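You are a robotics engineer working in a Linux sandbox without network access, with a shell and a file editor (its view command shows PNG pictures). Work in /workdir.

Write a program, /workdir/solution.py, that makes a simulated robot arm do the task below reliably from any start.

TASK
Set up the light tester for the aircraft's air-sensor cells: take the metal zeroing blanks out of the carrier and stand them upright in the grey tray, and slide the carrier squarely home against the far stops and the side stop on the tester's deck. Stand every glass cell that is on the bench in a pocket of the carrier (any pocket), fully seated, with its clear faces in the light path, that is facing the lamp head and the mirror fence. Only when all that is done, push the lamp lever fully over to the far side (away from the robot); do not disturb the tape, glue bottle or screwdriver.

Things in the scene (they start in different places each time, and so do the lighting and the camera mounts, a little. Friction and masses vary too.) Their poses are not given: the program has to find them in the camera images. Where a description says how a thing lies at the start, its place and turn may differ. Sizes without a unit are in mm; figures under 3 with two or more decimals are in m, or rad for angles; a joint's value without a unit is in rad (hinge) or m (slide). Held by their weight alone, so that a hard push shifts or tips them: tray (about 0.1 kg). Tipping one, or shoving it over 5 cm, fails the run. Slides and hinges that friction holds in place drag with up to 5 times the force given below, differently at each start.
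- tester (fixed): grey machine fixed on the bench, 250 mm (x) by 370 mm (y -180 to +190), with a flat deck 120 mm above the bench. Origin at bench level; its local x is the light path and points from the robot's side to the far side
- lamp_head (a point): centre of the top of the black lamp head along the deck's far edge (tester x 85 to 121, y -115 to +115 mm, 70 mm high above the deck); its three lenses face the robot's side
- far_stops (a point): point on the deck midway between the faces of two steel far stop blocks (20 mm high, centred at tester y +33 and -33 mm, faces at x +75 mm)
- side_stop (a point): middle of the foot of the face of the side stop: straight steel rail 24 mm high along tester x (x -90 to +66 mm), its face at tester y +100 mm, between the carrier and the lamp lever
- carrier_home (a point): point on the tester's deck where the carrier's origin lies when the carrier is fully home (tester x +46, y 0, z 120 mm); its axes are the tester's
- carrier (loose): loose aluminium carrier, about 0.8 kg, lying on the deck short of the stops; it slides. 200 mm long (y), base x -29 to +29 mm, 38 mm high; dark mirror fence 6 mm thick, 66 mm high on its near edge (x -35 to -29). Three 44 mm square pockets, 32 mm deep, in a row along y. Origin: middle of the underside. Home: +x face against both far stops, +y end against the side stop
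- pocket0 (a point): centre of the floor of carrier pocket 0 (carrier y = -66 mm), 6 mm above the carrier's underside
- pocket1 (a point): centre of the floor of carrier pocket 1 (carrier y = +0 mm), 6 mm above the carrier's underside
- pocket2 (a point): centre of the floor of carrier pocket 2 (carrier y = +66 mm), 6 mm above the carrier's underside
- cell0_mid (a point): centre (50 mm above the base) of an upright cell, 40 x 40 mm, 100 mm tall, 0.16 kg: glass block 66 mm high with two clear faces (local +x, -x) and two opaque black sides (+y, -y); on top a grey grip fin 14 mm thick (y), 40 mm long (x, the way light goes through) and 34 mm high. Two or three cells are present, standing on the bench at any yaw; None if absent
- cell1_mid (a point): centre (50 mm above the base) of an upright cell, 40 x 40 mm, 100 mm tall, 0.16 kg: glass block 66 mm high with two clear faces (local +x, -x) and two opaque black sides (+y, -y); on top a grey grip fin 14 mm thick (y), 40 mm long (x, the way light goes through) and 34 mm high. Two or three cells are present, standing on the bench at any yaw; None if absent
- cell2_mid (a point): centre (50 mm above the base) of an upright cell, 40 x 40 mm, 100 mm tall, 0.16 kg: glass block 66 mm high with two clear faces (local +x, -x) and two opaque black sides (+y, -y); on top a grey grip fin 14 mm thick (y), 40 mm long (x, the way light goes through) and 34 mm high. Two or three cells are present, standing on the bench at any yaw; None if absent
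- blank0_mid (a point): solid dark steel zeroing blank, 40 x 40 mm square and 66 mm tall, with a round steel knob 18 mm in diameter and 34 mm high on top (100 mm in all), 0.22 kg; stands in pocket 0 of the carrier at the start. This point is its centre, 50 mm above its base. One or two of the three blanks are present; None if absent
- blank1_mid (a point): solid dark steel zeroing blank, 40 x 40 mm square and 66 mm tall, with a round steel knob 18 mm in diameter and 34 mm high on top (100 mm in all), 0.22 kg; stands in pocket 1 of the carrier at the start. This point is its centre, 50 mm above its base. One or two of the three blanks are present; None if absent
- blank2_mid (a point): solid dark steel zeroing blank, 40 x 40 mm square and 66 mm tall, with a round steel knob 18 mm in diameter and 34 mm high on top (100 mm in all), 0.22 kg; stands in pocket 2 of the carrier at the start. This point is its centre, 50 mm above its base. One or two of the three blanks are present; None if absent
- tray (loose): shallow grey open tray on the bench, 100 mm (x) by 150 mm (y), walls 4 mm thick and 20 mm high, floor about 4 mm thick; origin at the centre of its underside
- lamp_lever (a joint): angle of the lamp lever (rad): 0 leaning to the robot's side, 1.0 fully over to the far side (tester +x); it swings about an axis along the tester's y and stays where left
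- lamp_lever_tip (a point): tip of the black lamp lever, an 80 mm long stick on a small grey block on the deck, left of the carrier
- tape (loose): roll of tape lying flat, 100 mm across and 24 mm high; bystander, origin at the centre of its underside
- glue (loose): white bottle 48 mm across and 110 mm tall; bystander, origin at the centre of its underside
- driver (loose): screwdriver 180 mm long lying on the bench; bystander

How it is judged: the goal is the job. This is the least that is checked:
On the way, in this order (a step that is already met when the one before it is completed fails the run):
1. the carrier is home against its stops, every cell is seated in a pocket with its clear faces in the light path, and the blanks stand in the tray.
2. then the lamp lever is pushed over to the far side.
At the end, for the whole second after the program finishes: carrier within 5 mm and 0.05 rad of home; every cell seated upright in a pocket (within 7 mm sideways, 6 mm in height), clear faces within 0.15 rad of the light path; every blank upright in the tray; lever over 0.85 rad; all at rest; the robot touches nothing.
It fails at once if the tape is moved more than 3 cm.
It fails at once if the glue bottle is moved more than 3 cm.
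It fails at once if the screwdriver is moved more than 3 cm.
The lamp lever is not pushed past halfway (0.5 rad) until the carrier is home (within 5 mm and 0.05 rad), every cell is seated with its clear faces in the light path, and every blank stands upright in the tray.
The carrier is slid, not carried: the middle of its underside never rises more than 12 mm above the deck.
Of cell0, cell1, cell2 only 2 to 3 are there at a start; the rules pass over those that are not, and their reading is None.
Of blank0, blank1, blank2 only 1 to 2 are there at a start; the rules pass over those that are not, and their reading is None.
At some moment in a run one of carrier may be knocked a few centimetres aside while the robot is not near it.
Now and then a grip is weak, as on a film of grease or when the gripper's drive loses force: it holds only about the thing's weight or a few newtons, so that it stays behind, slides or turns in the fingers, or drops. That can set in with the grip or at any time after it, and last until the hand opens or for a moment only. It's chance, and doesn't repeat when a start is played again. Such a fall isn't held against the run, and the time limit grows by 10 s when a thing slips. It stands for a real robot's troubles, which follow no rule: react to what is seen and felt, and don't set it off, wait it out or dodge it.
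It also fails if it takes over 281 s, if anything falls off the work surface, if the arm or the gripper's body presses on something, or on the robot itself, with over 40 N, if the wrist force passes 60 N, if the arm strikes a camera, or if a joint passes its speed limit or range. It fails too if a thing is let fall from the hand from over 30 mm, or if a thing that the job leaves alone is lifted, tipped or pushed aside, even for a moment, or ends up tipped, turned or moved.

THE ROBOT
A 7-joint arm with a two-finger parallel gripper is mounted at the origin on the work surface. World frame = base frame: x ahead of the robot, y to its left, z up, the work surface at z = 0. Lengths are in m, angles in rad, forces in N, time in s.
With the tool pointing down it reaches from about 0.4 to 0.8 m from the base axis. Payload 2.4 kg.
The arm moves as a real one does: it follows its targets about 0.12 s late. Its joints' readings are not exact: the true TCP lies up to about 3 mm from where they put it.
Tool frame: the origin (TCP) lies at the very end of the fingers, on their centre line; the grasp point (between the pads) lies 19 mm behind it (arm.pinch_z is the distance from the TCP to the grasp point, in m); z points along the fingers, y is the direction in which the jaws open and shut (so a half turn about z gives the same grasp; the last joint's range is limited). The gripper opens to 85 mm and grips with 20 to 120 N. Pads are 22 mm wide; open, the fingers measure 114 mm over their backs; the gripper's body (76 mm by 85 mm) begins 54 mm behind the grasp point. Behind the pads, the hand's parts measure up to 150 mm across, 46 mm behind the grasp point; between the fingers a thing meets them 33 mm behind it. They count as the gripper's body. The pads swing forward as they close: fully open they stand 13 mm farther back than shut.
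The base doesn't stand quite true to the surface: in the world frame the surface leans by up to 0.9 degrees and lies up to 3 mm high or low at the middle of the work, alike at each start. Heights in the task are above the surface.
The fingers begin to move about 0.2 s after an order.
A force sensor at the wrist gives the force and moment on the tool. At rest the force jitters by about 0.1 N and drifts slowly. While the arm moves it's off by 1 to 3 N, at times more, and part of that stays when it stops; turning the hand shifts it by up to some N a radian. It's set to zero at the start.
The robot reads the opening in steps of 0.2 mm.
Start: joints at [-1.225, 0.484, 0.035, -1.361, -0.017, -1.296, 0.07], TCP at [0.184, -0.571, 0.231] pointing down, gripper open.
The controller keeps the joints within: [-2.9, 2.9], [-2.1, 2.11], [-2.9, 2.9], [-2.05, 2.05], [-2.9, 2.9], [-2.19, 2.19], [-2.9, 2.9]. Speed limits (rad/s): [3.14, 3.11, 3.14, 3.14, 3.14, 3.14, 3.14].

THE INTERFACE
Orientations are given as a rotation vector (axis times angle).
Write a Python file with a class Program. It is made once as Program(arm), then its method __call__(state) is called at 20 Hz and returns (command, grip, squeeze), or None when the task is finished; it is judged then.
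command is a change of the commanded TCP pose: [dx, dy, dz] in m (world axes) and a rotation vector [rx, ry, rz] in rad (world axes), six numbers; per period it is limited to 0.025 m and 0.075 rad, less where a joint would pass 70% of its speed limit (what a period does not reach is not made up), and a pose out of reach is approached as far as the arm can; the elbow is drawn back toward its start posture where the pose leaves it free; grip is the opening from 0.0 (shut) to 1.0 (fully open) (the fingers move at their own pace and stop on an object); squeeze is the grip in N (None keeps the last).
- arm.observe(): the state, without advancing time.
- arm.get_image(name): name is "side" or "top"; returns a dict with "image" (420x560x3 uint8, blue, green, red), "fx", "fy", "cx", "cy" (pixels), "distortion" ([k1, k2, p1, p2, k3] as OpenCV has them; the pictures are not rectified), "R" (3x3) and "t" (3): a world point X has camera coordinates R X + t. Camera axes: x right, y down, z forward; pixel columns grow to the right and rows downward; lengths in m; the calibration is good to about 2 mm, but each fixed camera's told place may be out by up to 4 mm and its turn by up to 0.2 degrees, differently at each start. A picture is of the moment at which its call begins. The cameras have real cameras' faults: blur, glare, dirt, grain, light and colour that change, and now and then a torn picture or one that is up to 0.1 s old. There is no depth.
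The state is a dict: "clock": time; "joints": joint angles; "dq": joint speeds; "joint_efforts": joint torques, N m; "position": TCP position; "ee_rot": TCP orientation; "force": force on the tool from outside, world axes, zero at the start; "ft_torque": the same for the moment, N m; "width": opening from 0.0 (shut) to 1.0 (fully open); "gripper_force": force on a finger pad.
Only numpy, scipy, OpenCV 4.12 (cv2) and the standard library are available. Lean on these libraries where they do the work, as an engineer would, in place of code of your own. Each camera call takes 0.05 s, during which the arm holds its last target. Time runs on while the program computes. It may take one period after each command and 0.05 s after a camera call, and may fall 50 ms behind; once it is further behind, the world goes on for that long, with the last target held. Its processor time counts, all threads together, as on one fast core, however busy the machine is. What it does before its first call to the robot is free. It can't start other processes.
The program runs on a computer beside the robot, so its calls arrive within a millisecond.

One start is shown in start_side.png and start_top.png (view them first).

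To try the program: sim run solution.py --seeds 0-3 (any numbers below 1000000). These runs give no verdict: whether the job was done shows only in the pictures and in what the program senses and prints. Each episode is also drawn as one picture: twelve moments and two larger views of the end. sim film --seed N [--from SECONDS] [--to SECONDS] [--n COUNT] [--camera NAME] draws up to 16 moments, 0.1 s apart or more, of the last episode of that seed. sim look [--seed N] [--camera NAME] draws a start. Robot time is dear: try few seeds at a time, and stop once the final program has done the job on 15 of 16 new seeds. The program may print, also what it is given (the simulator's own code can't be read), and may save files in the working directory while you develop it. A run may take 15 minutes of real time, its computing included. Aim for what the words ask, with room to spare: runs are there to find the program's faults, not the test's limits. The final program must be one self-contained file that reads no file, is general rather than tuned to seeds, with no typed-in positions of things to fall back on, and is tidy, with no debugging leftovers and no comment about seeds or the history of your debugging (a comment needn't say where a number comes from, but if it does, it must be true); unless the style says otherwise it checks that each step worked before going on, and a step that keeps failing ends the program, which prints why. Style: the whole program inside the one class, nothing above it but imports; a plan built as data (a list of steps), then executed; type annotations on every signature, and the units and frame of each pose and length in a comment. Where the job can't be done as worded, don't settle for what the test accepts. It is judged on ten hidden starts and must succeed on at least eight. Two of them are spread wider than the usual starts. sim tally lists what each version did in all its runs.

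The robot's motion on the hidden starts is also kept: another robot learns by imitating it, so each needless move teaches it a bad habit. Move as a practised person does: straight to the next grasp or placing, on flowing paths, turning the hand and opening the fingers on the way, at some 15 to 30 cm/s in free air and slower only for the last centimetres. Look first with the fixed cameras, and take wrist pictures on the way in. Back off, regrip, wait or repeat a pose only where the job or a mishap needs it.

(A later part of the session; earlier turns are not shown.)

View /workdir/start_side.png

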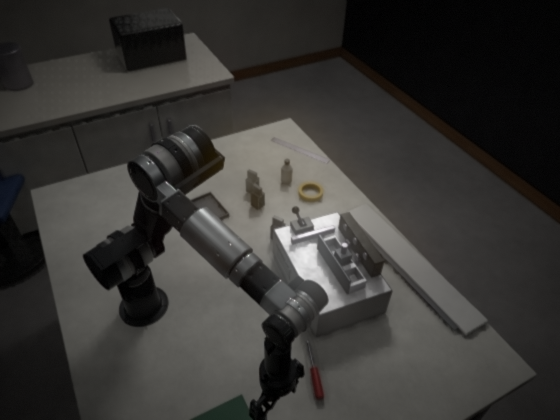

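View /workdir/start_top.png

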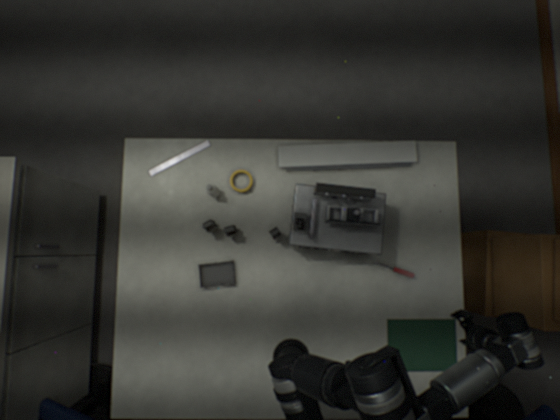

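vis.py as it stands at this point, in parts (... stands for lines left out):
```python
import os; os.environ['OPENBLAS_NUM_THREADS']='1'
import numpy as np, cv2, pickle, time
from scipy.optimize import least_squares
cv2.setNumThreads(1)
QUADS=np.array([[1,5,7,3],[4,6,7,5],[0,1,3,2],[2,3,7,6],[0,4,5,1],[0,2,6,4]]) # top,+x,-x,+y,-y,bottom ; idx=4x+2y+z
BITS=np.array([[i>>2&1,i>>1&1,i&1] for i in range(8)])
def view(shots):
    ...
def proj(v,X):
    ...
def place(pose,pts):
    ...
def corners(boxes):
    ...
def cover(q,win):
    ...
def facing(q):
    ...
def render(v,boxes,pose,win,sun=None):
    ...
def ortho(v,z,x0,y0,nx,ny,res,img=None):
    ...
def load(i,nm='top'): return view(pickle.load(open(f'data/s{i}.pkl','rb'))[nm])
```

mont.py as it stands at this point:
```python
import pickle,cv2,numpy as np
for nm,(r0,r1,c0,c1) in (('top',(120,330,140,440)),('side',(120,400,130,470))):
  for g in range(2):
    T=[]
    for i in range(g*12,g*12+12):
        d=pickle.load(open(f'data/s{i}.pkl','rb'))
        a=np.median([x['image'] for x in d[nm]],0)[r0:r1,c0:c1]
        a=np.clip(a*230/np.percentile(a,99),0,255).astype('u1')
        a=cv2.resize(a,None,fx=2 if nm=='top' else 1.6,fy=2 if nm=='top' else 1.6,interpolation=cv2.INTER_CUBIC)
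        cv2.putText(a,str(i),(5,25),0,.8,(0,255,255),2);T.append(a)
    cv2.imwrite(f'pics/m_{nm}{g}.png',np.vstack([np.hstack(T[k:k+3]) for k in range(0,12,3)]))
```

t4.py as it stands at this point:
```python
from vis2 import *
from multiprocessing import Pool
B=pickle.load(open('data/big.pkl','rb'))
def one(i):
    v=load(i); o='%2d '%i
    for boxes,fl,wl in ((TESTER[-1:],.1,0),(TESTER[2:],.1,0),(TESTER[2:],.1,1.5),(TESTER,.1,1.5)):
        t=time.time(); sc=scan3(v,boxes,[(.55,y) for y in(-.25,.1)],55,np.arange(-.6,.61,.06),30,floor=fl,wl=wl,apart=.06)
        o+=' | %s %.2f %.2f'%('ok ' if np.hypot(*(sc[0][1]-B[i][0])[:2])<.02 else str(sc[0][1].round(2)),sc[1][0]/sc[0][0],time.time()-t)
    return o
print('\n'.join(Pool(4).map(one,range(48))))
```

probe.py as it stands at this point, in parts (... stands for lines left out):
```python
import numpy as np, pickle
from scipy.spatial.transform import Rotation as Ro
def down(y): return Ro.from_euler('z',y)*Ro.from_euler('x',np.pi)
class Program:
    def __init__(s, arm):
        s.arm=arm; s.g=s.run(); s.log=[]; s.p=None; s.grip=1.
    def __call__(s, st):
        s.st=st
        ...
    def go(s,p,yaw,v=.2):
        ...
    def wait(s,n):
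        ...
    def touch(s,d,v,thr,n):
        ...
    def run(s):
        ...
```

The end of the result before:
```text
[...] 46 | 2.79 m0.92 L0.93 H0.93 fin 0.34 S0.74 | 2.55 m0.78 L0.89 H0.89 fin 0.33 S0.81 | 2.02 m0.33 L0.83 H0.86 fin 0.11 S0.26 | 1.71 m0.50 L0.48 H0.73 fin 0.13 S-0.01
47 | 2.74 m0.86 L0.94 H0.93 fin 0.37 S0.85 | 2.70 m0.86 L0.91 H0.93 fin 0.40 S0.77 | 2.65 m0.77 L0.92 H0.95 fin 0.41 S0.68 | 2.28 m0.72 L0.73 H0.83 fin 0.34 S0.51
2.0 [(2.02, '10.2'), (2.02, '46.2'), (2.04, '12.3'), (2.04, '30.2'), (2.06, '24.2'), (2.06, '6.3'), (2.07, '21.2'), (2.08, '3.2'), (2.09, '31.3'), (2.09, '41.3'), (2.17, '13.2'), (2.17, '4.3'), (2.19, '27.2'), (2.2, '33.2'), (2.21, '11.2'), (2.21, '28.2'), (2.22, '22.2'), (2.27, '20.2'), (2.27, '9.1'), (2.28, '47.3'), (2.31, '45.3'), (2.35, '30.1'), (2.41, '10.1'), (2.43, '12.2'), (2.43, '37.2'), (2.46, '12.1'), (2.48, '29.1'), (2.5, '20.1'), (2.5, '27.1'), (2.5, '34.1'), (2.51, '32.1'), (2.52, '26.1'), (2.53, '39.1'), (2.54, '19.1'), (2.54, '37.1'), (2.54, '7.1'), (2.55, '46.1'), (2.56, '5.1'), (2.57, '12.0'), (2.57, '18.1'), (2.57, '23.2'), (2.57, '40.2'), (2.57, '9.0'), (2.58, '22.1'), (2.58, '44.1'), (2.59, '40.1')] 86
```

```bash
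cd /workdir; cat > solution.py <<'E'
import itertools
from collections import Counter
from collections.abc import Callable, Generator, Iterable, Sequence
from dataclasses import dataclass
from typing import Any

import cv2
import numpy as np
from scipy.ndimage import maximum_filter
from scipy.spatial.transform import Rotation


class Program:
    """Sets up the light tester: blanks out, carrier home, cells in, lamp lever over.

    Units are m, rad, N and s, except in the box models, which are in mm.
    The bench frame is the world frame leaned so that the bench top is z = 0.
    A "spot" is a thing's (x, y, yaw) in the bench frame as the top camera has it.
    A "pose" is the TCP's (x, y, z, yaw, pitch) in the bench frame as the arm has it; at pitch 0
    the fingers point down, and the jaws move across the yaw direction.
    """

    Motion = Generator[None, None, Any]  # runs for one control period per yield
    Leg = tuple[np.ndarray, float, float]  # pose, speed (m/s), radius (m) of the corner at its end

    class Mishap(Exception):
        """A step did not work; the message says why."""

    @dataclass
    class View:
        """An undistorted picture."""

        grey: np.ndarray
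        matrix: np.ndarray  # 3 x 4, bench frame (m) to pixels
        detail: np.ndarray  # per pixel: slopes and curvature of the log brightness

    @dataclass
    class Fit:
        """A box model fitted to a picture."""

        spot: np.ndarray
        sun: np.ndarray | None  # shadow's run per unit height, bench frame (x, y)
        explained: float  # share of the whole window's edge energy that the model explains
        likeness: float  # 0 to 2: how well edges and fine detail agree on the thing itself

    # ---- Box models. A row is x0, x1, y0, y1, z0, z1 (mm, the thing's own frame, z above the
    # bench), the shade of the top and of the sides against the ground, and 1 for a hollow.
    TESTER = np.array([
        (-125, 125, -180, 190, 0, 118, -.35, -.5, 0),  # housing
        (-121, 121, -176, 186, 119, 120, -.1, -.3, 0),  # deck
        (75, 85, -45, -21, 120, 140, -.5, -.6, 0),  # far stops
        (75, 85, 21, 45, 120, 140, -.5, -.6, 0),
        (-90, 66, 100, 112, 120, 144, -.1, -.4, 0),  # side stop
        (-64, 4, 122, 188, 120, 142, -.4, -.5, 0),  # lever block
        (-44, -16, 138, 172, 142, 156, -.75, -.75, 0),  # lever bearing
        (85, 121, -115, 115, 120, 190, -.75, -.7, 0)])  # lamp head
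    CARRIER = np.array([
        (-29, 29, -100, 100, 120, 158, .05, -.3, 0),
        (-22, 22, -88, -44, 126, 158, -.25, -.45, 1),
        (-22, 22, -22, 22, 126, 158, -.25, -.45, 1),
        (-22, 22, 44, 88, 126, 158, -.25, -.45, 1),
        (-35, -29, -100, 100, 120, 186, -.6, -.65, 0)])  # mirror fence
    TRAY = np.array([
        (-50, 50, -75, 75, 0, 20, -.6, -.6, 0),
        (-46, 46, -71, 71, 4, 20, -.45, -.65, 1)])
    CELL = np.array([
        (-20, 20, -20, 20, 0, 66, -.77, -.66, 0),
        (-20, 20, 0, 20, 66, 66, -.77, -.66, 0),  # one shoulder, shaded apart from the other
        (-20, 20, -7, 7, 66, 100, -.45, -.72, 0)])
    BLANK = np.array([
        (-20, 20, -20, 20, 0, 66, -.65, -.75, 0),
        (-8, 8, -8, 8, 66, 100, 0, -.5, 0)])
    BOTTLE = np.array([
        (-23, 23, -13, 13, 0, 75, -.3, -.4, 0),
        (-13, 13, -23, 23, 0, 75, -.3, -.4, 0),
        (-19, 19, -19, 19, 0, 80, -.3, -.4, 0),
        (-9, 9, -9, 9, 80, 110, -.55, -.55, 0)])
    SHADOW = -.38  # shade of a cast shadow
    CORNERS = np.array(list(itertools.product((0, 1), repeat=3)))
    FACES = np.array([(1, 5, 7, 3), (4, 6, 7, 5), (0, 1, 3, 2),  # top, +x, -x
                      (2, 3, 7, 6), (0, 4, 5, 1), (0, 2, 6, 4)])  # +y, -y, bottom

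    # ---- The bench top in the world frame, measured by touching it with the fingertips.
    BENCH_LEAN = Rotation.from_rotvec((-.0005, -.0096, 0))  # rad
    BENCH_ORIGIN = np.array((0, 0, -.0038))  # m

    # ---- Lengths in m; heights are above the bench.
    HOME = np.array((.046, 0))  # carrier's origin when home, tester frame
    POCKETS = (-.066, 0., .066)  # y in the carrier frame
    POCKET_FLOOR, POCKET_RIM, TRAY_FLOOR = .126, .158, .004
    HOLD = .075  # TCP above the base of a thing held by its fin or knob
    HANDLE = {"cell": .014, "blank": .018}  # thickness between the jaws
    FINGER_PLAY = np.array((.011, .0075))  # shut fingers to a pocket's walls, carrier frame
    CELL_PLAY = np.array((.002, .002))  # a cell to a pocket's walls, carrier frame
    OVER_BENCH, OVER_TESTER = .13, .26  # heights that clear all that stands there
    JAW_SPAN = .085

    # ---- Speeds (m/s), acceleration (m/s^2), period (s), grip (N).
    TRAVEL, NEAR, CAREFUL, TOUCH = .28, .12, .03, .012
    ACCELERATION = .9
    PERIOD = .05
    SQUEEZE = 20.
    TRIES = 4

    def __init__(self, arm: Any) -> None:
        cv2.setNumThreads(1)
        self.arm = arm
        self.state: dict[str, Any] = {}
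        self.target = np.zeros(5)  # commanded pose
        self.sent: tuple[np.ndarray, Rotation] | None = None  # last command, world frame
        self.opening = self.JAW_SPAN  # commanded gap between the pads, m
        self.squeeze = self.SQUEEZE
        self.held: str | None = None  # kind of the thing in the hand
        self.lenses: dict[str, tuple[np.ndarray, np.ndarray]] = {}  # undistortion maps

        self.tester = self.carrier = self.tray = np.zeros(3)  # spots
        self.cells: list[np.ndarray] = []  # spots of the cells still on the bench
        self.pockets: list[str | None] = [None] * 3  # kind of the thing in each pocket
        self.slots: list[float] = []  # free places in the tray: y in the tray frame, m
        self.sun: np.ndarray | None = None
        self.shift = np.zeros(2)  # arm's (x, y) minus the top camera's, bench frame, m
        self.homed = False
        self.job = self.work()

    def __call__(self, state: dict[str, Any]) -> tuple[np.ndarray, float, float] | None:
        self.state = state
        if self.sent is None:
            self.sent = state["position"], Rotation.from_rotvec(state["ee_rot"])
            self.target = self.pose()
        try:
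            next(self.job)
        except StopIteration:
            return None
        position = self.BENCH_LEAN.apply(self.target[:3]) + self.BENCH_ORIGIN
        turn = self.BENCH_LEAN * Rotation.from_euler("ZYX", (*self.target[3:], np.pi))
        command = np.r_[position - self.sent[0], (turn * self.sent[1].inv()).as_rotvec()]
        self.sent = position, turn
        return command, self.opening / self.JAW_SPAN, self.squeeze

    # ------------------------------------------------------------------ the plan

    def make_plan(self) -> list[tuple[Callable[..., Motion], tuple]]:
        """What is left to do, as a list of (step, arguments)."""
        plan = [(self.remove_blank, (i,)) for i in range(3) if self.pockets[i] == "blank"]
        if not self.homed and self.pockets[1] != "cell":
            plan.append((self.home_carrier, ()))
        # The middle pocket is filled last, so that its cell is a handle for a knocked carrier.
        free = [i for i in (0, 2, 1) if self.pockets[i] != "cell"]
        plan += [(self.load_cell, (i,)) for i in free[len(free) - len(self.cells):]]
        plan.append((self.switch_on, ()))
        return plan

    def work(self) -> Motion:
        """Looks, then runs the plan; after a mishap it looks again and plans the rest anew."""
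        failures: Counter[str] = Counter()
        mishap = None
        while True:
            name = "survey"
            try:
                if mishap is None:
                    self.survey()
                else:
                    yield from self.recover()
                for step, arguments in self.make_plan():
                    name = f"{step.__name__}{list(arguments) or ''}"
                    yield from step(*arguments)
                print("Done: blanks in the tray, cells seated, carrier home, lamp on.")
                return
            except self.Mishap as error:
                mishap = error
                failures[name] += 1
                print(f"{self.state['clock']:.1f} s, {name}: {error}")
                if failures[name] >= self.TRIES:
                    print(f"Stopping: {name} failed {self.TRIES} times.")
                    return

    # ------------------------------------------------------------------ the steps

    def remove_blank(self, pocket: int) -> Motion:
        """Takes the blank out of a pocket and stands it in the tray."""
        self.opening = self.HANDLE["blank"] + .028
        yield from self.visit_carrier(
            lambda: [(self.at_pocket(pocket, self.POCKET_FLOOR + self.HOLD), self.NEAR, 0)])
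        yield from self.grasp("blank")
        self.pockets[pocket] = None
        seen = self.carrier
        yaw = self.nearest_yaw(self.tray[2], self.target[3], np.pi / 2)
        down = self.at(self.tray, (0, self.slots[0]), self.TRAY_FLOOR + self.HOLD, yaw)
        yield from self.set_down(down)
        self.slots.pop(0)
        yield from self.release(look=True)
        # The closing jaws drew the carrier to where the arm has it: that shows the camera's error.
        drawn = self.relative(seen, self.carrier)
        if np.hypot(*drawn[:2]) < .009:
            self.shift = self.shift + self.turned((0, drawn[1]), seen[2])

    def home_carrier(self) -> Motion:
        """Slides the empty carrier home with the shut fingers in its middle pocket."""
        self.opening = 0.
        yield from self.visit_carrier(lambda: [
            (self.at_pocket(1, self.POCKET_RIM + .006), self.NEAR, 0),
            (self.at_pocket(1, self.POCKET_RIM - .005), self.CAREFUL, 0),
            (self.at_pocket(1, self.POCKET_RIM - .018), self.NEAR, 0)])
        felt = yield from self.slide_home(self.FINGER_PLAY)
        self.shift = felt - self.carrier[:2]

    def load_cell(self, pocket: int) -> Motion:
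        """Takes the next cell from the bench and seats it in a pocket."""
        cell = self.cells[0]
        self.opening = self.HANDLE["cell"] + .024
        grip = self.at(cell, (0, 0), self.HOLD, self.nearest_yaw(cell[2], self.tester[2] + .2, np.pi))
        yield from self.travel([(grip, self.NEAR, 0)])
        yield from self.grasp("cell", look=True)
        self.cells.pop(0)
        yield from self.visit_carrier(
            lambda: [(self.at_pocket(pocket, self.POCKET_RIM + self.HOLD + .006), self.NEAR, 0)],
            flow=True)
        yield from self.insert(pocket)
        self.pockets[pocket] = "cell"
        if pocket == 1 and not self.is_home():
            yield from self.slide_home(self.CELL_PLAY)
        yield from self.release()

    def switch_on(self) -> Motion:
        """Checks the carrier once more, then pushes the lamp lever over."""
        def at_lever(x: float, z: float) -> np.ndarray:
            return self.at(self.tester, (x, .155), z, self.tester[2])

        start = at_lever(-.095, .212)
        legs = self.route(start) + [(start, self.NEAR, 0)]
        yield from self.move(legs[:1])
        self.opening = 0.
        yield from self.move(legs[1:])
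        yield from self.pause(4)
        self.see_carrier()
        yield from self.move([(at_lever(-.02, .212), .06, 0)])
        yield from self.press(self.turned((1, 0), self.tester[2]), .05, 15.)
        yield from self.move([(at_lever(-.03, .28), self.NEAR, 0)])
        yield from self.pause(4)
        self.see_carrier()

    def recover(self) -> Motion:
        """Backs off to where the cameras see the whole bench, and looks again."""
        yield from self.pause(1)
        self.TRIES = 0
        raise self.Mishap("no recovery")

    # ------------------------------------------------------------------ parts of steps

    def visit_carrier(self, last_legs: Callable[[], list[Leg]], flow: bool = False) -> Motion:
        """Travels to the carrier, glancing at it on the way in case it has been knocked aside."""
        def near() -> bool:
            return bool(np.hypot(*(self.target[:2] - self.carrier[:2])) < .24)

        due = not near()

        def knocked() -> bool:
            nonlocal due
            if not (due and near()):
                return False
            due = False
            return self.see_carrier(glance=True)

        if (yield from self.travel(last_legs(), knocked)):
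            yield from self.travel(last_legs())

    def slide_home(self, play: np.ndarray) -> Motion:
        """Slides the carrier home with what is in its middle pocket, which has `play` (m) to the
        walls. Returns the carrier's origin as the arm felt it (bench frame x, y in m)."""
        yaw = self.tester[2]
        short = self.at(self.tester, self.HOME + play - (.008, .007), self.target[2], yaw)
        yield from self.move([(short, .07, 0)], self.bumped(25.))
        corner = np.zeros(2)
        for axis in self.turned((1, 0), yaw), self.turned((0, 1), yaw):
            contact = yield from self.press(axis, .02, 14.)
            if contact is None:
                raise self.Mishap("the carrier did not meet its stop")
            corner += axis * (contact[:2] @ axis)
        self.carrier = np.r_[self.place(self.tester, self.HOME), yaw]
        felt = corner - self.turned(play, yaw)
        if np.hypot(*(felt - self.carrier[:2])) > .013:
            raise self.Mishap("the carrier stuck short of home")
        self.homed = True
        self.target[:2] = corner - self.turned((.0015, .0015), yaw)
        yield from self.pause(1)
        return felt

    def insert(self, pocket: int) -> Motion:
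        """Lowers the held cell into a pocket, stepping off the rim if it lands on it."""
        rim, floor = self.POCKET_RIM + self.HOLD, self.POCKET_FLOOR + self.HOLD
        for _ in range(7):
            torque, force = self.state["ft_torque"], self.force()
            legs = [(self.at_height(rim - .005), self.CAREFUL * .7, 0),
                    (self.at_height(floor + .005), .06, 0),
                    (self.at_height(floor - .004), self.TOUCH, 0)]
            yield from self.move(legs, self.landed())
            if self.pose()[2] < rim - .012:
                return
            yield from self.pause(3)
            push, moment = self.force() - force, self.state["ft_torque"] - torque
            arm = .2 + self.HOLD  # force sensor to the cell's base, m
            contact = np.array((-moment[1] - arm * push[0], moment[0] - arm * push[1])) / max(push[2], 1)
            side = np.clip(self.turned(contact, -self.target[3]) / .015, -1, 1)
            print("rim", pocket, self.pose()[2] - rim, push, self.turned(contact, -self.target[3]))
            step = -self.turned(side * (.0028, .0012), self.target[3])
            above = self.at_height(self.pose()[2] + .003)
            yield from self.move([(above, self.CAREFUL, 0), (above + np.r_[step, 0, 0, 0], self.CAREFUL, 0)])
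            yield from self.pause(2)
        raise self.Mishap("the cell does not go into its pocket")

    def set_down(self, down: np.ndarray) -> Motion:
        """Carries the held thing to the pose `down` and lowers it until it stands."""
        lift = np.array((0, 0, 1, 0, 0))
        yield from self.travel([(down + .02 * lift, self.NEAR, 0), (down + .005 * lift, .06, 0)])
        yield from self.move([(down - .006 * lift, self.TOUCH, 0)], self.landed())

    def grasp(self, kind: str, look: bool = False) -> Motion:
        """Shuts the fingers on a fin or knob and checks that it is between them."""
        self.opening = 0.
        yield
        if look:
            self.see_carrier()
        yield from self.pause(4)
        for _ in range(20):
            before = self.gap()
            yield
            if abs(self.gap() - before) < .0003 and self.state["gripper_force"] > 2:
                break
        if abs(self.gap() - self.HANDLE[kind]) > .004:
            raise self.Mishap(f"the fingers shut to {self.gap() * 1000:.0f} mm, not on the {kind}")
        self.held = kind

    def release(self, look: bool = False) -> Motion:
        """Opens the fingers just clear of the thing they hold."""
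        clear = self.gap() + .008
        self.opening, self.held = clear + .012, None
        yield
        if look:
            self.see_carrier()
        while self.gap() < clear:
            yield

    # ------------------------------------------------------------------ motion

    def route(self, goal: np.ndarray) -> list[Leg]:
        """Legs from the present pose, clear over whatever stands between, to above `goal`."""
        start = self.target
        hang = self.HOLD if self.held else 0.
        line = np.linspace(start, goal, 60)
        local = self.turned(line[:, :2] - self.tester[:2], -self.tester[2])
        over = np.flatnonzero((abs(local[:, 0]) < .185) & (abs(local[:, 1] - .005) < .245))
        low, high = self.OVER_BENCH + hang, self.OVER_TESTER + hang
        heights = {0: max(low, start[2]), 59: max(low, goal[2] + .03)}
        if len(over):
            heights.update({over[0]: high, over[-1]: high})
        legs = []
        for index, height in sorted(heights.items()):
            line[index, 2] = height
            legs.append((line[index], self.TRAVEL, .03 if height == high and index in (0, 59) else .045))
        return legs

    def travel(self, last_legs: list[Leg], watch: Callable[[], bool] | None = None) -> Motion:
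        """Goes over to `last_legs` and down them; returns True if `watch` cut that short."""
        first = last_legs[0][0]
        slow_from = first + (0, 0, .02, 0, 0)
        legs = self.route(first) + [(slow_from, self.TRAVEL, 0)] + last_legs
        bumped = self.bumped(18.)

        def guard() -> bool:
            if bumped():
                self.target = self.pose()
                raise self.Mishap("the hand ran into something")
            return watch is not None and watch()

        return (yield from self.move(legs, guard, brake=False))

    def move(self, legs: list[Leg], guard: Callable[[], bool] | None = None, brake: bool = True) -> Motion:
        """Follows the legs in one flowing motion; returns True if `guard` stopped it."""
        for pose in self.trajectory(legs):
            if self.held and self.gap() < self.HANDLE[self.held] / 2:
                raise self.Mishap(f"the {self.held} slipped out of the fingers")
            if guard is not None and guard():
                if brake:
                    self.target[:3] = self.pose()[:3]
                return True
            self.target = pose
            yield
        return False

    def trajectory(self, legs: list[Leg]) -> np.ndarray:
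        """One pose per period along the legs, with round corners and bounded acceleration."""
        scale = np.array((1, 1, 1, .22, .3))  # m per unit: makes turning count as distance
        knots, kept = [self.target * scale], []
        for pose, speed, radius in legs:
            if np.linalg.norm(pose * scale - knots[-1]) > 2e-4:
                knots.append(pose * scale)
                kept.append((speed, radius))
        if not kept:
            return np.empty((0, 5))
        spans = np.diff(knots, axis=0)
        lengths = np.linalg.norm(spans, axis=1)
        path, limits = [knots[0][None]], [np.zeros(1)]
        for i, (speed, radius) in enumerate(kept):
            last = i == len(kept) - 1
            cut = 0. if last else min(radius, lengths[i] / 2, lengths[i + 1] / 2)
            corner = knots[i + 1]
            entry = corner - spans[i] / lengths[i] * cut
            distance = np.linalg.norm(entry - path[-1][-1])
            pieces = [np.linspace(path[-1][-1], entry, int(distance / .001) + 3)[1:]] if distance > 1e-6 else []
            if cut:
                u = np.linspace(0, 1, int(cut / .0005) + 3)[1:, None]
                leave = corner + spans[i + 1] / lengths[i + 1] * cut
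                pieces.append((1 - u) ** 2 * entry + 2 * u * (1 - u) * corner + u ** 2 * leave)
            path += pieces
            limits += [np.full(len(piece), speed) for piece in pieces]
        points, limit = np.concatenate(path), np.concatenate(limits)
        steps = np.diff(points, axis=0)
        ds = np.linalg.norm(steps, axis=1)
        bend = np.linalg.norm(np.diff(steps / ds[:, None], axis=0), axis=1) / ds[1:]
        square = limit ** 2
        square[1:-1] = np.minimum(np.minimum(square[1:-1], square[2:]), self.ACCELERATION / (bend + 1e-6))
        square[-1] = 0
        ramp = 2 * self.ACCELERATION * np.r_[0, np.cumsum(ds)]
        square = np.minimum.accumulate(square - ramp) + ramp
        square = np.minimum.accumulate((square + ramp)[::-1])[::-1] - ramp
        speeds = np.sqrt(np.maximum(square, 1e-8))
        times = np.r_[0, np.cumsum(2 * ds / (speeds[1:] + speeds[:-1]))]
        ticks = np.linspace(0, times[-1], int(np.ceil(times[-1] / self.PERIOD)) + 1)[1:]
        return np.column_stack([np.interp(ticks, times, column) for column in points.T]) / scale

    def press(self, direction: np.ndarray, reach: float, force: float) -> Motion:
        """Creeps along `direction` (bench x, y) until it meets `force` (N). Returns the pose at
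        the contact, or None if there was none within `reach` (m)."""
        def met() -> bool:
            return bool((self.free_force - self.force())[:2] @ direction > force)

        goal = self.target + np.r_[direction * reach, 0, 0, 0]
        if not (yield from self.move([(goal, self.TOUCH, 0)], met)):
            return None
        contact = self.target.copy()
        self.target[:2] -= direction * .0005
        yield from self.pause(2)
        return contact

    def pause(self, periods: int) -> Motion:
        for _ in range(periods):
            yield

    def bumped(self, force: float) -> Callable[[], bool]:
        """A test for the wrist force changing by `force` (N) from what it is now."""
        self.free_force = before = self.force()
        return lambda: bool(np.linalg.norm(self.force() - before) > force)

    def landed(self) -> Callable[[], bool]:
        """A test for something bearing the hand up."""
        return lambda: bool(self.force()[2] > 2.5)

    # ------------------------------------------------------------------ senses and geometry

    def pose(self) -> np.ndarray:
        """The measured pose."""
        level = self.BENCH_LEAN.inv()
        yaw, pitch, _ = (level * Rotation.from_rotvec(self.state["ee_rot"])).as_euler("ZYX")
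        yaw = self.nearest_yaw(yaw, self.target[3], 2 * np.pi)
        return np.r_[level.apply(self.state["position"] - self.BENCH_ORIGIN), yaw, pitch]

    def force(self) -> np.ndarray:
        """Force on the tool, world axes, N."""
        return np.asarray(self.state["force"])

    def gap(self) -> float:
        """Measured gap between the pads, m."""
        return self.state["width"] * self.JAW_SPAN

    def at(self, spot: np.ndarray, offset: Sequence[float], height: float, yaw: float) -> np.ndarray:
        """The pose at `offset` (x, y in m, frame of `spot`) and `height` (m)."""
        return np.r_[self.place(spot, offset) + self.shift, height, yaw, 0]

    def at_pocket(self, pocket: int, height: float) -> np.ndarray:
        """The pose over the middle of a pocket at `height` (m)."""
        return self.at(self.carrier, (0, self.POCKETS[pocket]), height, self.carrier[2])

    def at_height(self, height: float) -> np.ndarray:
        """The commanded pose, moved straight up or down to `height` (m)."""
        return np.r_[self.target[:2], height, self.target[3:]]

    def is_home(self) -> bool:
        error = self.relative(self.tester, self.carrier) - (*self.HOME, 0)
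        return bool(np.hypot(*error[:2]) < .003 and abs(error[2]) < .03)

    @staticmethod
    def turned(points: Any, yaw: float) -> np.ndarray:
        """Points (..., 2) turned about z."""
        c, s = np.cos(yaw), np.sin(yaw)
        return np.asarray(points) @ np.array(((c, s), (-s, c)))

    def place(self, spot: np.ndarray, points: Any) -> np.ndarray:
        """Points (..., 2 or 3) in m, from the frame of `spot` to the bench frame."""
        points = np.array(points, float)
        points[..., :2] = self.turned(points[..., :2], spot[2]) + spot[:2]
        return points

    def relative(self, frame: np.ndarray, spot: np.ndarray) -> np.ndarray:
        """`spot` in the frame of another spot."""
        return np.r_[self.turned(spot[:2] - frame[:2], -frame[2]), spot[2] - frame[2]]

    @staticmethod
    def nearest_yaw(yaw: float, wanted: float, symmetry: float) -> float:
        """The yaw nearest to `wanted` among those that differ from `yaw` by steps of `symmetry`."""
        return yaw + symmetry * round((wanted - yaw) / symmetry)

    # ------------------------------------------------------------------ finding things

    def survey(self) -> None:
        """Finds the tester, the carrier and its blanks, the tray and the cells."""
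        top, side = self.look("top", 6), self.look("side", 2)
        score, spot = self.scan(top, self.TESTER[2:], [(.55, -.25), (.55, .1)], 55,
                                np.arange(-.66, .67, .06), floor=.1)[0]
        if score < .15:
            raise self.Mishap("the tester is not to be seen")
        self.tester = self.fit(top, self.TESTER, spot, rounds=12).spot
        self.find_blanks(top)
        score, spot = self.scan(top, self.TRAY, [(.5, y) for y in (-.4, 0, .4)], 60,
                                np.arange(-np.pi / 2, np.pi / 2, .13))[0]
        if score < .4:
            raise self.Mishap("the tray is not to be seen")
        self.tray = self.fit(top, self.TRAY, spot).spot
        self.slots = [.032, -.032] if self.pockets.count("blank") > 1 else [0.]
        self.cells = self.find_cells(top, side)

    def carrier_model(self, pockets: Sequence[str | None]) -> np.ndarray:
        """The carrier's boxes with the given things in its pockets."""
        parts = [self.CARRIER[:-1]]
        for kind, y in zip(pockets, self.POCKETS):
            if kind:
                boxes = self.moved(self.CELL if kind == "cell" else self.BLANK, y, self.POCKET_FLOOR)
                boxes[0, 4] = self.POCKET_RIM * 1000
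                parts.append(boxes)
        return np.concatenate(parts + [self.CARRIER[-1:]])

    @staticmethod
    def moved(boxes: np.ndarray, y: float, z: float) -> np.ndarray:
        """A box model shifted by y and z (m) in its own frame."""
        return boxes + 1000 * np.array((0, 0, y, y, z, z, 0, 0, 0))

    def scan_carrier(self, view: View, pockets: Sequence[str | None]) -> tuple[float, np.ndarray]:
        middle = self.place(self.tester, (0, -.03))
        yaws = self.tester[2] + np.arange(-.48, .49, .08)
        return self.scan(view, self.carrier_model(pockets), [middle], 19, yaws)[0]

    def find_blanks(self, top: View) -> None:
        """Finds the carrier and tells which of its pockets hold blanks."""
        options = [p for p in itertools.product((None, "blank"), repeat=3) if 1 <= p.count("blank") <= 2]
        found = [self.scan_carrier(top, pockets) for pockets in options]
        best = int(np.argmax([score for score, _ in found]))
        spot = self.fit(top, self.carrier_model(options[best]), found[best][1]).spot
        # A blank's knob is bright against its shoulders.
        ring = [(x, y, .192) for x in (-.015, 0, .015) for y in (-.015, 0, .015) if x or y]
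        points = np.array([(0, 0, .226)] + ring) + np.array([(0, y, 0) for y in self.POCKETS])[:, None]
        pixels = self.project(top, self.place(spot, points)).astype(np.float32)
        grey = np.log(cv2.remap(top.grey, pixels, None, cv2.INTER_LINEAR) + 1)
        knob = grey[:, 0] - np.median(grey[:, 1:], axis=1)
        votes = [score + .15 * (knob - .45 * knob.max()) @ np.equal(pockets, "blank")
                 for (score, _), pockets in zip(found, options)]
        self.pockets = list(options[int(np.argmax(votes))])
        self.carrier = self.fit(top, self.carrier_model(self.pockets), spot).spot

    def see_carrier(self, glance: bool = False) -> bool:
        """Looks where the carrier is now; returns True if it has moved."""
        top = self.look("top", 1)
        score, spot = self.scan_carrier(top, self.pockets)
        if score < .3 or glance and np.hypot(*(spot - self.carrier)[:2]) < .006:
            return False
        spot = self.fit(top, self.carrier_model(self.pockets), spot).spot
        change = self.relative(self.carrier, spot)
        if self.homed and np.hypot(*change[:2]) < .003 and abs(change[2]) < .03:
            return False
        self.carrier = spot
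        return True

    def cell_model(self, yaw: float) -> np.ndarray:
        """The cell's boxes, with the fin's shadow on the shoulder away from the light."""
        boxes = self.CELL.copy()
        if self.sun is not None:
            boxes[:2, 6] += np.clip(.3 * self.turned(self.sun, -yaw)[1], -.16, .16) * np.array((1, -1))
        return boxes

    def find_cells(self, top: View, side: View) -> list[np.ndarray]:
        """Spots of the two or three cells on the bench."""
        yaws = np.arange(12) * np.pi / 12
        tiles = [(x, y) for x in np.arange(.28, .81, .13) for y in np.arange(-.6, .66, .13)
                 if .25 < np.hypot(x, y) < .9]
        sites = []
        for _, spot in self.scan(top, self.CELL, tiles, 17, yaws, count=30, apart=.04):
            on_tester = abs(self.relative(self.tester, spot)[:2] - (0, .005)) < (.15, .21)
            in_tray = abs(self.relative(self.tray, spot)[:2]) < (.065, .09)
            if not on_tester.all() and not in_tray.all():
                sites.append(spot)
        suns = [self.turned((.75, 0), angle) for angle in np.arange(16) * np.pi / 8]
        sun = max(suns, key=lambda s: sum(
            self.fit(top, self.CELL, spot, s, rounds=0, margin=18).explained for spot in sites[:2]))
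        self.sun = self.fit(top, self.CELL, sites[0], sun, margin=22).sun

        rated = []
        for site in sites[:7]:
            for match, spot in self.scan(top, self.cell_model, [site[:2]], 8, yaws, count=3,
                                         apart=.006, sun=self.sun):
                fit = self.fit(top, self.cell_model(spot[2]), spot, self.sun, rounds=6, margin=3)
                rated.append((match + fit.likeness, fit))
        rated.sort(key=lambda entry: -entry[0])
        distinct = []
        for score, fit in rated:
            if all(np.hypot(*(fit.spot - other[1])[:2]) > .06 for other in distinct):
                # From the side a cell stands up, unlike a shadow, and is not shaped like the bottle.
                upright = self.scan(side, self.CELL, [fit.spot[:2]], 2, [fit.spot[2]])[0][0]
                bottle = self.scan(side, self.BOTTLE, [fit.spot[:2]], 7, [0.])[0][0]
                distinct.append((score, fit.spot, upright, bottle))
        self.rated = distinct
        distinct = [(s + np.clip(2 * (u - .3), 0, .4) * (u > b) - .5 * (b > max(u, .45)), p) for s, p, u, b in distinct]
        distinct.sort(key=lambda entry: -entry[0])
        return [spot for rank, (score, spot) in enumerate(distinct[:3]) if rank < 2 or score > 2.33]

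    # ------------------------------------------------------------------ matching box models

    def look(self, camera: str, frames: int) -> View:
        """Takes pictures and averages them, which evens out grain and flicker."""
        shots = [self.arm.get_image(camera) for _ in range(frames)]
        shot = shots[0]
        lens = np.array(((shot["fx"], 0, shot["cx"]), (0, shot["fy"], shot["cy"]), (0, 0, 1)))
        # The darkest colour channel is the least troubled by glare and hot pixels.
        grey = np.minimum.reduce(cv2.split(sum(s["image"].astype(np.float32) for s in shots) / frames))
        if camera not in self.lenses:
            self.lenses[camera] = cv2.initUndistortRectifyMap(
                lens, shot["distortion"], None, lens, grey.shape[::-1], cv2.CV_32FC1)
        grey = np.maximum(cv2.remap(grey, *self.lenses[camera], cv2.INTER_CUBIC), 0)
        extrinsic = np.c_[shot["R"] @ self.BENCH_LEAN.as_matrix(), shot["R"] @ self.BENCH_ORIGIN + shot["t"]]
        return self.View(grey, lens @ extrinsic, self.detail(np.log(grey + 10)))

    @staticmethod
    def slopes(image: np.ndarray) -> np.ndarray:
        return np.dstack([cv2.Sobel(image, -1, dx, 1 - dx, scale=1 / 8) for dx in (1, 0)])

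    @staticmethod
    def curvature(image: np.ndarray) -> np.ndarray:
        return cv2.Laplacian(cv2.GaussianBlur(image, (0, 0), .65), -1)

    def detail(self, image: np.ndarray) -> np.ndarray:
        """Slopes and curvature, compressed so that faint edges count beside strong ones."""
        image = cv2.GaussianBlur(image, (0, 0), .5)
        raw = np.dstack((self.slopes(image), 2 * self.curvature(image)))
        return raw / np.sqrt(np.sqrt(np.einsum("ijk,ijk->ij", raw, raw)) + .03)[..., None]

    @staticmethod
    def project(view: View, points: np.ndarray) -> np.ndarray:
        """Pixels of points (..., 3) given in the bench frame, m."""
        image = points @ view.matrix[:, :3].T + view.matrix[:, 3]
        return image[..., :2] / image[..., 2:]

    def corners(self, boxes: np.ndarray, spot: np.ndarray) -> np.ndarray:
        """Corners (box, 8, 3) of a model standing at `spot`, bench frame, m."""
        return self.place(spot, boxes[:, 2 * np.arange(3) + self.CORNERS] / 1000)

    def window(self, view: View, boxes: np.ndarray, spot: np.ndarray, margin: int) -> np.ndarray:
        """Left, top, right and bottom of the pixels around a model."""
        pixels = self.project(view, self.corners(boxes, spot)).reshape(-1, 2)
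        return np.r_[pixels.min(0) - margin, pixels.max(0) + margin + 1].astype(int)

    @staticmethod
    def winding(quads: np.ndarray) -> np.ndarray:
        """Negative for the quadrilaterals (..., 4, 2) that face the camera."""
        a, b = quads[..., 2, :] - quads[..., 0, :], quads[..., 3, :] - quads[..., 1, :]
        return a[..., 0] * b[..., 1] - a[..., 1] * b[..., 0]

    def coverage(self, quads: np.ndarray, window: np.ndarray) -> np.ndarray:
        """The share of each pixel that each quadrilateral covers; smooth in the corners' places."""
        edges = np.roll(quads, -1, 1) - quads
        inward = edges[..., ::-1] * (-1, 1) * np.sign(self.winding(quads))[:, None, None]
        inward /= np.linalg.norm(edges, axis=2, keepdims=True) + 1e-9
        columns = inward[..., :1] * np.arange(window[0], window[2]) + .5 - (inward * quads).sum(2, keepdims=True)
        rows = inward[..., 1:] * np.arange(window[1], window[3])
        inside = np.clip(columns.astype(np.float32)[:, :, None] + rows.astype(np.float32)[..., None], 0, 1)
        return np.maximum(inside[:, 0] + inside[:, 2] - 1, 0) * np.maximum(inside[:, 1] + inside[:, 3] - 1, 0)

    def render(self, view: View, boxes: np.ndarray, spot: np.ndarray, window: np.ndarray,
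               sun: np.ndarray | None, casters: np.ndarray | None = None) -> tuple[np.ndarray, np.ndarray]:
        """Pixel coverage and usual shade of each visible face; later boxes hide earlier ones.
        With a `sun`, a last layer is the shadow of the model and of the `casters` (corners)."""
        corners = self.corners(boxes, spot)
        quads = self.project(view, corners)[:, self.FACES]
        hollow = boxes[:, 8] > 0
        shown = (self.winding(quads) < 0) ^ hollow[:, None]
        shown[:, 0] = True
        layers = self.coverage(quads[shown], window)
        owner, face = np.nonzero(shown)
        shades = np.where(face == 5 * hollow[owner], boxes[owner, 6], boxes[owner, 7])
        bare = np.ones(layers.shape[1:], np.float32)
        for box in reversed(range(len(boxes))):
            own = layers[np.searchsorted(owner, box):np.searchsorted(owner, box, "right")]
            if hollow[box]:
                own[1:] *= own[0]
                own[0] = 0
            covered = np.minimum(own.sum(0), 1)
            own *= bare
            bare *= 1 - covered
        if sun is not None:
            ground = corners[..., 2].min()
            cast = corners if casters is None else np.concatenate((corners, casters))
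            cast = cast + np.maximum(cast[..., 2:] - ground, 0) * (*sun, -1)
            quads = self.project(view, cast)[:, self.FACES]
            shadow = np.minimum(self.coverage(quads[self.winding(quads) < 0], window).sum(0), 1)
            layers, shades = np.concatenate((layers, [shadow * bare])), np.r_[shades, self.SHADOW]
        return layers, shades.astype(np.float32)

    def scan(self, view: View, model: np.ndarray | Callable[[float], np.ndarray],
             centres: Iterable[Sequence[float]], reach: int, yaws: Sequence[float], count: int = 1,
             apart: float = .03, sun: np.ndarray | None = None,
             floor: float = .005) -> list[tuple[float, np.ndarray]]:
        """The best `count` (correlation, spot) of a model, at least `apart` (m) from each other and
        within `reach` pixels of the centres (bench x, y in m). `floor` discounts faint matches."""
        height, width = view.grey.shape
        found = [(0., np.zeros(3))]
        for centre in centres:
            maps = []
            for yaw in yaws:
                boxes, spot = model(yaw) if callable(model) else model, np.r_[centre, yaw]
                window = self.window(view, boxes, spot, 3)
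                left, top, right, bottom = window + (-reach, -reach, reach, reach)
                if left < 0 or top < 0 or right > width or bottom > height:
                    maps.append(np.zeros((2 * reach + 1,) * 2))
                    continue
                layers, shades = self.render(view, boxes, spot, window, sun)
                mask = cv2.dilate((layers if sun is None else layers[:-1]).sum(0), np.ones((3, 3)))
                template = self.detail(np.log(1.1 + cv2.GaussianBlur(np.tensordot(shades, layers, 1), (0, 0), .9)))
                template *= mask[..., None] / np.sqrt(((template ** 2).sum(2) * mask).sum())
                patch = view.detail[top:bottom, left:right]
                energy = cv2.matchTemplate(np.einsum("ijk,ijk->ij", patch, patch), mask, cv2.TM_CCORR)
                maps.append(cv2.matchTemplate(patch, template, cv2.TM_CCORR) / np.sqrt(energy + floor * mask.sum()))
            best, which = np.max(maps, axis=0), np.argmax(maps, axis=0)
            peaks = np.argwhere((best == maximum_filter(best, 3)) & (best > 0))
            level = (boxes[:, 4].min() + boxes[:, 5].max()) / 2000
            to_plane = np.linalg.inv(view.matrix @ np.array(((1, 0, 0), (0, 1, 0), (0, 0, level), (0, 0, 1))))
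            origin = self.project(view, np.r_[centre, level]) - reach
            for row, column in peaks[np.argsort(-best[tuple(peaks.T)])[:count]]:
                point = to_plane @ np.r_[origin + (column, row), 1]
                found.append((float(best[row, column]), np.r_[point[:2] / point[2], yaws[which[row, column]]]))
        kept: list[tuple[float, np.ndarray]] = []
        for score, spot in sorted(found, key=lambda entry: -entry[0]):
            if len(kept) < count and (score or not kept) and all(
                    np.hypot(*(spot - other)[:2]) > apart for _, other in kept):
                kept.append((score, spot))
        return kept

    def fit(self, view: View, boxes: np.ndarray, spot: np.ndarray, sun: np.ndarray | None = None,
            rounds: int = 8, margin: int = 5) -> Fit:
        """Refines a spot (and the sun, if given) until the rendered edges match the picture's.
        Each face's shade is solved for too, drawn lightly toward its usual one."""
        window = np.clip(self.window(view, boxes, spot, margin), 0, view.grey.shape[::-1] * 2)
        patch = view.grey[window[1]:window[3], window[0]:window[2]]
        casters = None if sun is None else self.corners(self.TESTER[[0, 5, 7]], self.tester)
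        blurs = [np.exp(-.5 * (np.subtract.outer(np.arange(n), np.arange(n)) / .9) ** 2) for n in patch.shape]
        down, across = [(b / b.sum(1, keepdims=True)).astype(np.float32) for b in blurs]

        def edges(images: np.ndarray) -> np.ndarray:
            return np.hstack([np.diff(images, axis=axis).reshape(len(images), -1) for axis in (1, 2)])

        seen = edges(patch[None])[0]
        unit = np.array((.001, .001, 1 / abs(boxes[:, :4]).max(), .02, .02))[:3 if sun is None else 5]
        start = spot if sun is None else np.r_[spot, sun]

        def explain(step: np.ndarray) -> tuple[np.ndarray, np.ndarray, np.ndarray]:
            """Residuals, the fitted picture and the thing's outline at start + step units."""
            values = start + step * unit
            layers, usual = self.render(view, boxes, values[:3], window, None if sun is None else values[3:], casters)
            soft = down @ layers @ across.T
            basis = edges(soft)
            pull = 3.001 * np.eye(len(usual)) - 3 * np.outer(usual, usual) / (usual @ usual)
            shades = np.linalg.solve(basis @ basis.T + pull, basis @ seen).astype(np.float32)
            residuals = np.r_[shades @ basis - seen, np.sqrt(shades @ pull @ shades)]
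            return residuals, np.tensordot(shades, soft, 1), (layers if sun is None else layers[:-1]).sum(0)

        step = np.zeros(len(unit))
        if rounds:
            step = least_squares(lambda s: explain(s - 30)[0], step + 30, diff_step=.01, x_scale=10., loss="linear",
                                 xtol=2e-3, ftol=1e-4, max_nfev=rounds).x - 30
        residuals, drawn, outline = explain(step)
        around = cv2.dilate(outline, np.ones((3, 3)))
        real, model = self.slopes(patch), self.slopes(drawn)
        coarse = 1 - (((real - model) ** 2).sum(2) * around).sum() / (((real ** 2).sum(2) * around).sum() + 1e-6)
        real, model = self.curvature(patch), self.curvature(drawn)
        fine = (real * model * outline).sum() / np.sqrt((real ** 2 * outline).sum() * (model ** 2 * outline).sum() + 1e-6)
        values = start + step * unit
        return self.Fit(values[:3], None if sun is None else values[3:],
                        float(1 - residuals @ residuals / (seen @ seen + 1e-6)), float(coarse + fine))
E
sed -i 's/^from scipy.spatial.transform/from scipy.optimize import least_squares\nfrom scipy.spatial.transform/' solution.py
cat > off.py <<'E'
import os; os.environ['OPENBLAS_NUM_THREADS']='1'
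import pickle,time,sys,numpy as np,glob
from multiprocessing import Pool
from solution import Program
class Arm:
    def __init__(s,i): s.d=pickle.load(open(f'data/s{i}.pkl','rb')); s.n=0
    def get_image(s,n): s.n+=1; return s.d[n][s.n%len(s.d[n])]
B=pickle.load(open('data/big.pkl','rb'))
N3={0,1,4,6,8,10,12,17,23,25,31,37,38,40,41,45,47}
def one(i):
    p=Program(Arm(i)); t=time.time(); p.survey(); t=time.time()-t
    o='%2d %.1fs '%(i,t)
    if i<48:
        o+='dT%s dC%s dY%s '%tuple(((a-b)*1000).round().astype(int) for a,b in((p.tester,B[i][0]),(p.carrier,B[i][1]),(p.tray,B[i][3])))
        if tuple(int(y*1000) for y,k in zip(p.POCKETS,p.pockets) if k)!=B[i][2]: o+='BLANKS? '
        if len(p.cells)!=2+(i in N3): o+='COUNT? '
    return o+str(len(p.cells))+''.join(' |%.2f u%.2f b%.2f'%(r[0],*r[2:]) for r in p.rated[:4])
if __name__=='__main__': print('\n'.join(Pool(4).map(one,range(48))))
E
python3 off.py
```

```text
 0 2.1s dT[1 0 0] dC[2 0 0] dY[ 0  0 -1] 3 |2.72 u0.74 b0.43 |2.68 u0.60 b0.45 |2.65 u0.48 b0.26 |1.76 u0.13 b0.22
 1 2.3s dT[1 0 0] dC[1 0 0] dY[0 0 0] 3 |2.75 u0.66 b0.40 |2.71 u0.83 b0.54 |2.66 u0.77 b0.48 |1.65 u0.20 b0.20
 2 2.3s dT[ 1 -1 -3] dC[2 0 1] dY[ 0  0 -3] 2 |2.80 u0.66 b0.49 |2.64 u0.74 b0.59 |1.93 u0.19 b0.18 |1.88 u0.03 b0.19
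 3 2.1s dT[1 0 0] dC[2 0 0] dY[ 0  0 -1] 2 |2.78 u0.65 b0.33 |2.68 u0.50 b0.37 |2.07 u0.08 b0.25 |1.88 u0.10 b0.19
 4 2.2s dT[1 0 0] dC[2 0 1] dY[0 0 2] 3 |2.79 u0.30 b0.23 |2.65 u0.43 b0.35 |2.63 u0.69 b0.43 |2.15 u0.70 b0.60
 5 2.2s dT[1 0 0] dC[2 0 2] dY[ 0  0 -1] 2 |2.79 u0.24 b0.27 |2.56 u0.72 b0.41 |1.85 u0.26 b0.22 |1.82 u0.08 b0.18
 6 2.1s dT[1 0 0] dC[2 0 0] dY[0 0 0] 3 |2.68 u0.76 b0.45 |2.64 u0.61 b0.50 |2.61 u0.78 b0.38 |2.05 u0.35 b0.37
 7 2.3s dT[1 0 0] dC[1 0 0] dY[ 0  0 -1] 2 |2.73 u0.57 b0.48 |2.60 u0.54 b0.51 |1.86 u0.06 b0.23 |1.74 u0.14 b0.20
 8 2.2s dT[1 0 1] dC[2 0 1] dY[ 0  0 -1] 3 |2.72 u0.79 b0.47 |2.65 u0.35 b0.28 |2.62 u0.83 b0.50 |1.73 u0.29 b0.42
 9 2.1s dT[1 0 0] dC[2 0 0] dY[ 0  0 -1] 2 |2.56 u0.74 b0.44 |2.30 u0.24 b0.28 |1.93 u0.24 b0.45 |1.86 u0.00 b0.12
10 2.2s dT[1 0 0] dC[2 0 1] dY[ 0  0 -1] 3 |2.74 u0.46 b0.37 |2.43 u0.52 b0.45 |2.01 u0.62 b0.42 |1.79 u0.08 b0.27
11 2.2s dT[1 0 0] dC[2 0 0] dY[ 0  0 -4] 2 |2.76 u0.65 b0.42 |2.70 u0.58 b0.39 |1.92 u0.28 b0.29 |1.80 u0.24 b0.18
12 2.0s dT[1 0 0] dC[ 2  0 -1] dY[ 0  0 -2] 3 |2.59 u0.79 b0.43 |2.44 u0.80 b0.52 |2.44 u0.75 b0.46 |2.05 u0.18 b0.48
13 2.0s dT[1 0 0] dC[ 2  0 -1] dY[ 0  0 -2] 2 |2.75 u0.11 b0.30 |2.69 u0.82 b0.54 |2.14 u0.02 b0.15 |1.94 u0.14 b0.18
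14 2.1s dT[1 0 1] dC[2 0 0] dY[0 0 0] 2 |2.76 u0.75 b0.32 |2.72 u0.32 b0.32 |1.90 u0.24 b0.38 |1.82 u0.20 b0.16
15 2.2s dT[ 1  0 -1] dC[ 2  0 -4] dY[ 0  0 -1] 2 |2.76 u0.75 b0.45 |2.66 u0.80 b0.53 |1.84 u0.10 b0.16 |1.83 u0.02 b0.16
16 2.1s dT[1 0 0] dC[2 0 0] dY[ 0  0 -1] 2 |2.82 u0.75 b0.38 |2.63 u0.61 b0.43 |1.93 u0.37 b0.23 |1.75 u0.13 b0.14
17 2.1s dT[1 0 1] dC[2 0 1] dY[ 0  0 -1] 3 |2.75 u0.87 b0.38 |2.72 u0.48 b0.44 |2.66 u0.83 b0.60 |1.84 u0.23 b0.38
18 2.1s dT[1 0 0] dC[1 0 2] dY[ 0  0 -2] 2 |2.61 u0.66 b0.46 |2.60 u0.27 b0.25 |1.80 u0.19 b0.25 |1.75 u0.14 b0.00
19 2.1s dT[ 1  0 -2] dC[ 2  0 -1] dY[ 0  0 -1] 2 |2.67 u0.80 b0.57 |2.54 u0.73 b0.39 |1.91 u0.12 b0.45 |1.71 u0.09 b0.26
20 2.1s dT[1 0 0] dC[2 0 1] dY[0 0 1] 2 |2.72 u0.76 b0.47 |2.48 u0.28 b0.33 |2.15 u0.16 b0.07 |1.90 u0.20 b0.17
21 2.2s dT[1 0 0] dC[ 2  0 -1] dY[ 0  0 -1] 2 |2.75 u0.62 b0.42 |2.73 u0.73 b0.44 |2.07 u0.49 b0.68 |1.88 u0.27 b0.28
22 2.1s dT[1 0 0] dC[2 0 0] dY[0 0 0] COUNT? 3 |2.73 u0.81 b0.52 |2.60 u0.92 b0.40 |2.24 u0.58 b0.57 |1.91 u0.37 b0.35
23 2.0s dT[1 0 0] dC[2 0 1] dY[ 0  0 -2] 3 |2.78 u0.61 b0.33 |2.72 u0.71 b0.37 |2.56 u0.22 b0.32 |1.86 u0.09 b0.24
24 2.1s dT[1 0 0] dC[1 0 0] dY[ 0  0 -2] 2 |2.79 u0.39 b0.19 |2.78 u0.82 b0.57 |2.04 u0.06 b0.17 |1.94 u0.32 b0.37
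25 2.1s dT[1 0 0] dC[1 0 3] dY[0 0 1] 3 |2.81 u0.56 b0.26 |2.80 u0.71 b0.32 |2.69 u0.68 b0.31 |2.09 u0.14 b0.37
26 2.2s dT[ 1 -1  1] dC[2 0 0] dY[ 0  0 -2] 2 |2.71 u0.27 b0.35 |2.50 u0.77 b0.59 |1.94 u0.57 b0.66 |1.85 u0.19 b0.20
27 2.1s dT[1 0 1] dC[2 0 1] dY[0 0 0] 2 |2.81 u0.76 b0.37 |2.49 u0.80 b0.58 |2.01 u0.06 b0.28 |1.82 u0.25 b0.27
28 2.1s dT[1 0 1] dC[2 0 0] dY[0 0 1] COUNT? 3 |2.76 u0.44 b0.36 |2.69 u0.68 b0.41 |2.22 u0.68 b0.62 |1.62 u0.24 b0.25
29 2.0s dT[1 0 0] dC[1 0 4] dY[0 0 0] 2 |2.64 u0.81 b0.61 |2.51 u0.71 b0.46 |1.98 u0.00 b0.20 |1.84 u0.20 b0.38
30 2.1s dT[1 0 0] dC[2 0 1] dY[ 0  0 -1] 2 |2.76 u0.70 b0.38 |2.34 u0.70 b0.48 |1.85 u0.00 b0.13 |1.85 u0.24 b0.35
31 2.1s dT[ 1  0 -1] dC[ 2  0 -1] dY[ 0  0 -2] 3 |2.73 u0.48 b0.44 |2.70 u0.57 b0.31 |2.62 u0.38 b0.28 |2.07 u0.11 b0.18
32 2.0s dT[ 1 -2  3] dC[2 0 1] dY[0 0 0] 2 |2.65 u0.77 b0.58 |2.32 u0.61 b0.59 |1.90 u0.17 b0.35 |1.84 u0.16 b0.64
33 2.2s dT[1 0 0] dC[ 2  0 -1] dY[ 0  0 -1] 2 |2.73 u0.51 b0.30 |2.70 u0.79 b0.62 |2.14 u0.10 b0.17 |1.77 u0.16 b0.30
34 2.0s dT[1 0 0] dC[2 0 1] dY[ 0  0 -1] 2 |2.71 u0.90 b0.38 |2.52 u0.43 b0.36 |1.89 u0.13 b0.17 |1.78 u0.18 b0.15
35 2.0s dT[ 1  0 -1] dC[1 0 0] dY[ 0  0 -2] 2 |2.80 u0.57 b0.48 |2.67 u0.67 b0.49 |1.98 u0.18 b0.22 |1.80 u0.00 b0.20
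36 1.9s dT[1 0 0] dC[ 2  0 -2] dY[ 0  0 -2] 2 |2.73 u0.82 b0.43 |2.73 u0.68 b0.33 |1.81 u0.18 b0.14 |1.73 u0.17 b0.23
37 2.0s dT[1 0 0] dC[1 0 1] dY[ 0  0 -2] 3 |2.67 u0.52 b0.27 |2.56 u0.83 b0.40 |2.43 u0.71 b0.43 |1.83 u0.00 b0.31
38 2.1s dT[1 0 1] dC[2 0 1] dY[0 0 1] 3 |2.74 u0.73 b0.39 |2.70 u0.78 b0.35 |2.59 u0.79 b0.45 |1.97 u0.25 b0.26
39 2.0s dT[ 1 -1 -5] dC[2 0 1] dY[2 0 3] 2 |2.82 u0.80 b0.53 |2.52 u0.51 b0.33 |1.97 u0.14 b0.15 |1.90 u0.04 b0.15
40 2.0s dT[1 0 0] dC[2 0 0] dY[0 0 0] 3 |2.70 u0.45 b0.35 |2.60 u0.73 b0.40 |2.57 u0.67 b0.47 |1.96 u0.19 b0.30
41 2.1s dT[1 0 0] dC[ 2  0 -1] dY[ 0  0 -1] 3 |2.73 u0.77 b0.49 |2.67 u0.17 b0.21 |2.66 u0.35 b0.34 |1.89 u0.25 b0.17
42 2.0s dT[1 0 2] dC[2 0 0] dY[ 0  0 -2] 2 |2.74 u0.54 b0.38 |2.72 u0.51 b0.30 |1.95 u0.00 b0.15 |1.88 u0.08 b0.11
43 2.0s dT[1 0 1] dC[2 0 1] dY[ 0  0 -1] 2 |2.78 u0.73 b0.30 |2.77 u0.77 b0.47 |1.95 u0.08 b0.20 |1.74 u0.11 b0.19
44 2.0s dT[1 0 0] dC[1 0 0] dY[0 0 0] 2 |2.69 u0.41 b0.28 |2.59 u0.72 b0.50 |1.80 u0.12 b0.21 |1.78 u0.23 b0.27
45 2.0s dT[1 0 0] dC[ 2  0 -2] dY[ 0  0 -2] 3 |2.77 u0.74 b0.57 |2.77 u0.67 b0.34 |2.70 u0.80 b0.47 |2.32 u0.75 b0.59
46 1.9s dT[1 0 1] dC[2 0 2] dY[0 0 9] 2 |2.78 u0.65 b0.41 |2.57 u0.79 b0.54 |1.93 u0.18 b0.40 |1.71 u0.23 b0.30
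47 2.0s dT[1 0 1] dC[2 0 4] dY[ 0  0 -1] 3 |2.73 u0.81 b0.56 |2.65 u0.73 b0.44 |2.64 u0.66 b0.39 |2.26 u0.36 b0.50
```

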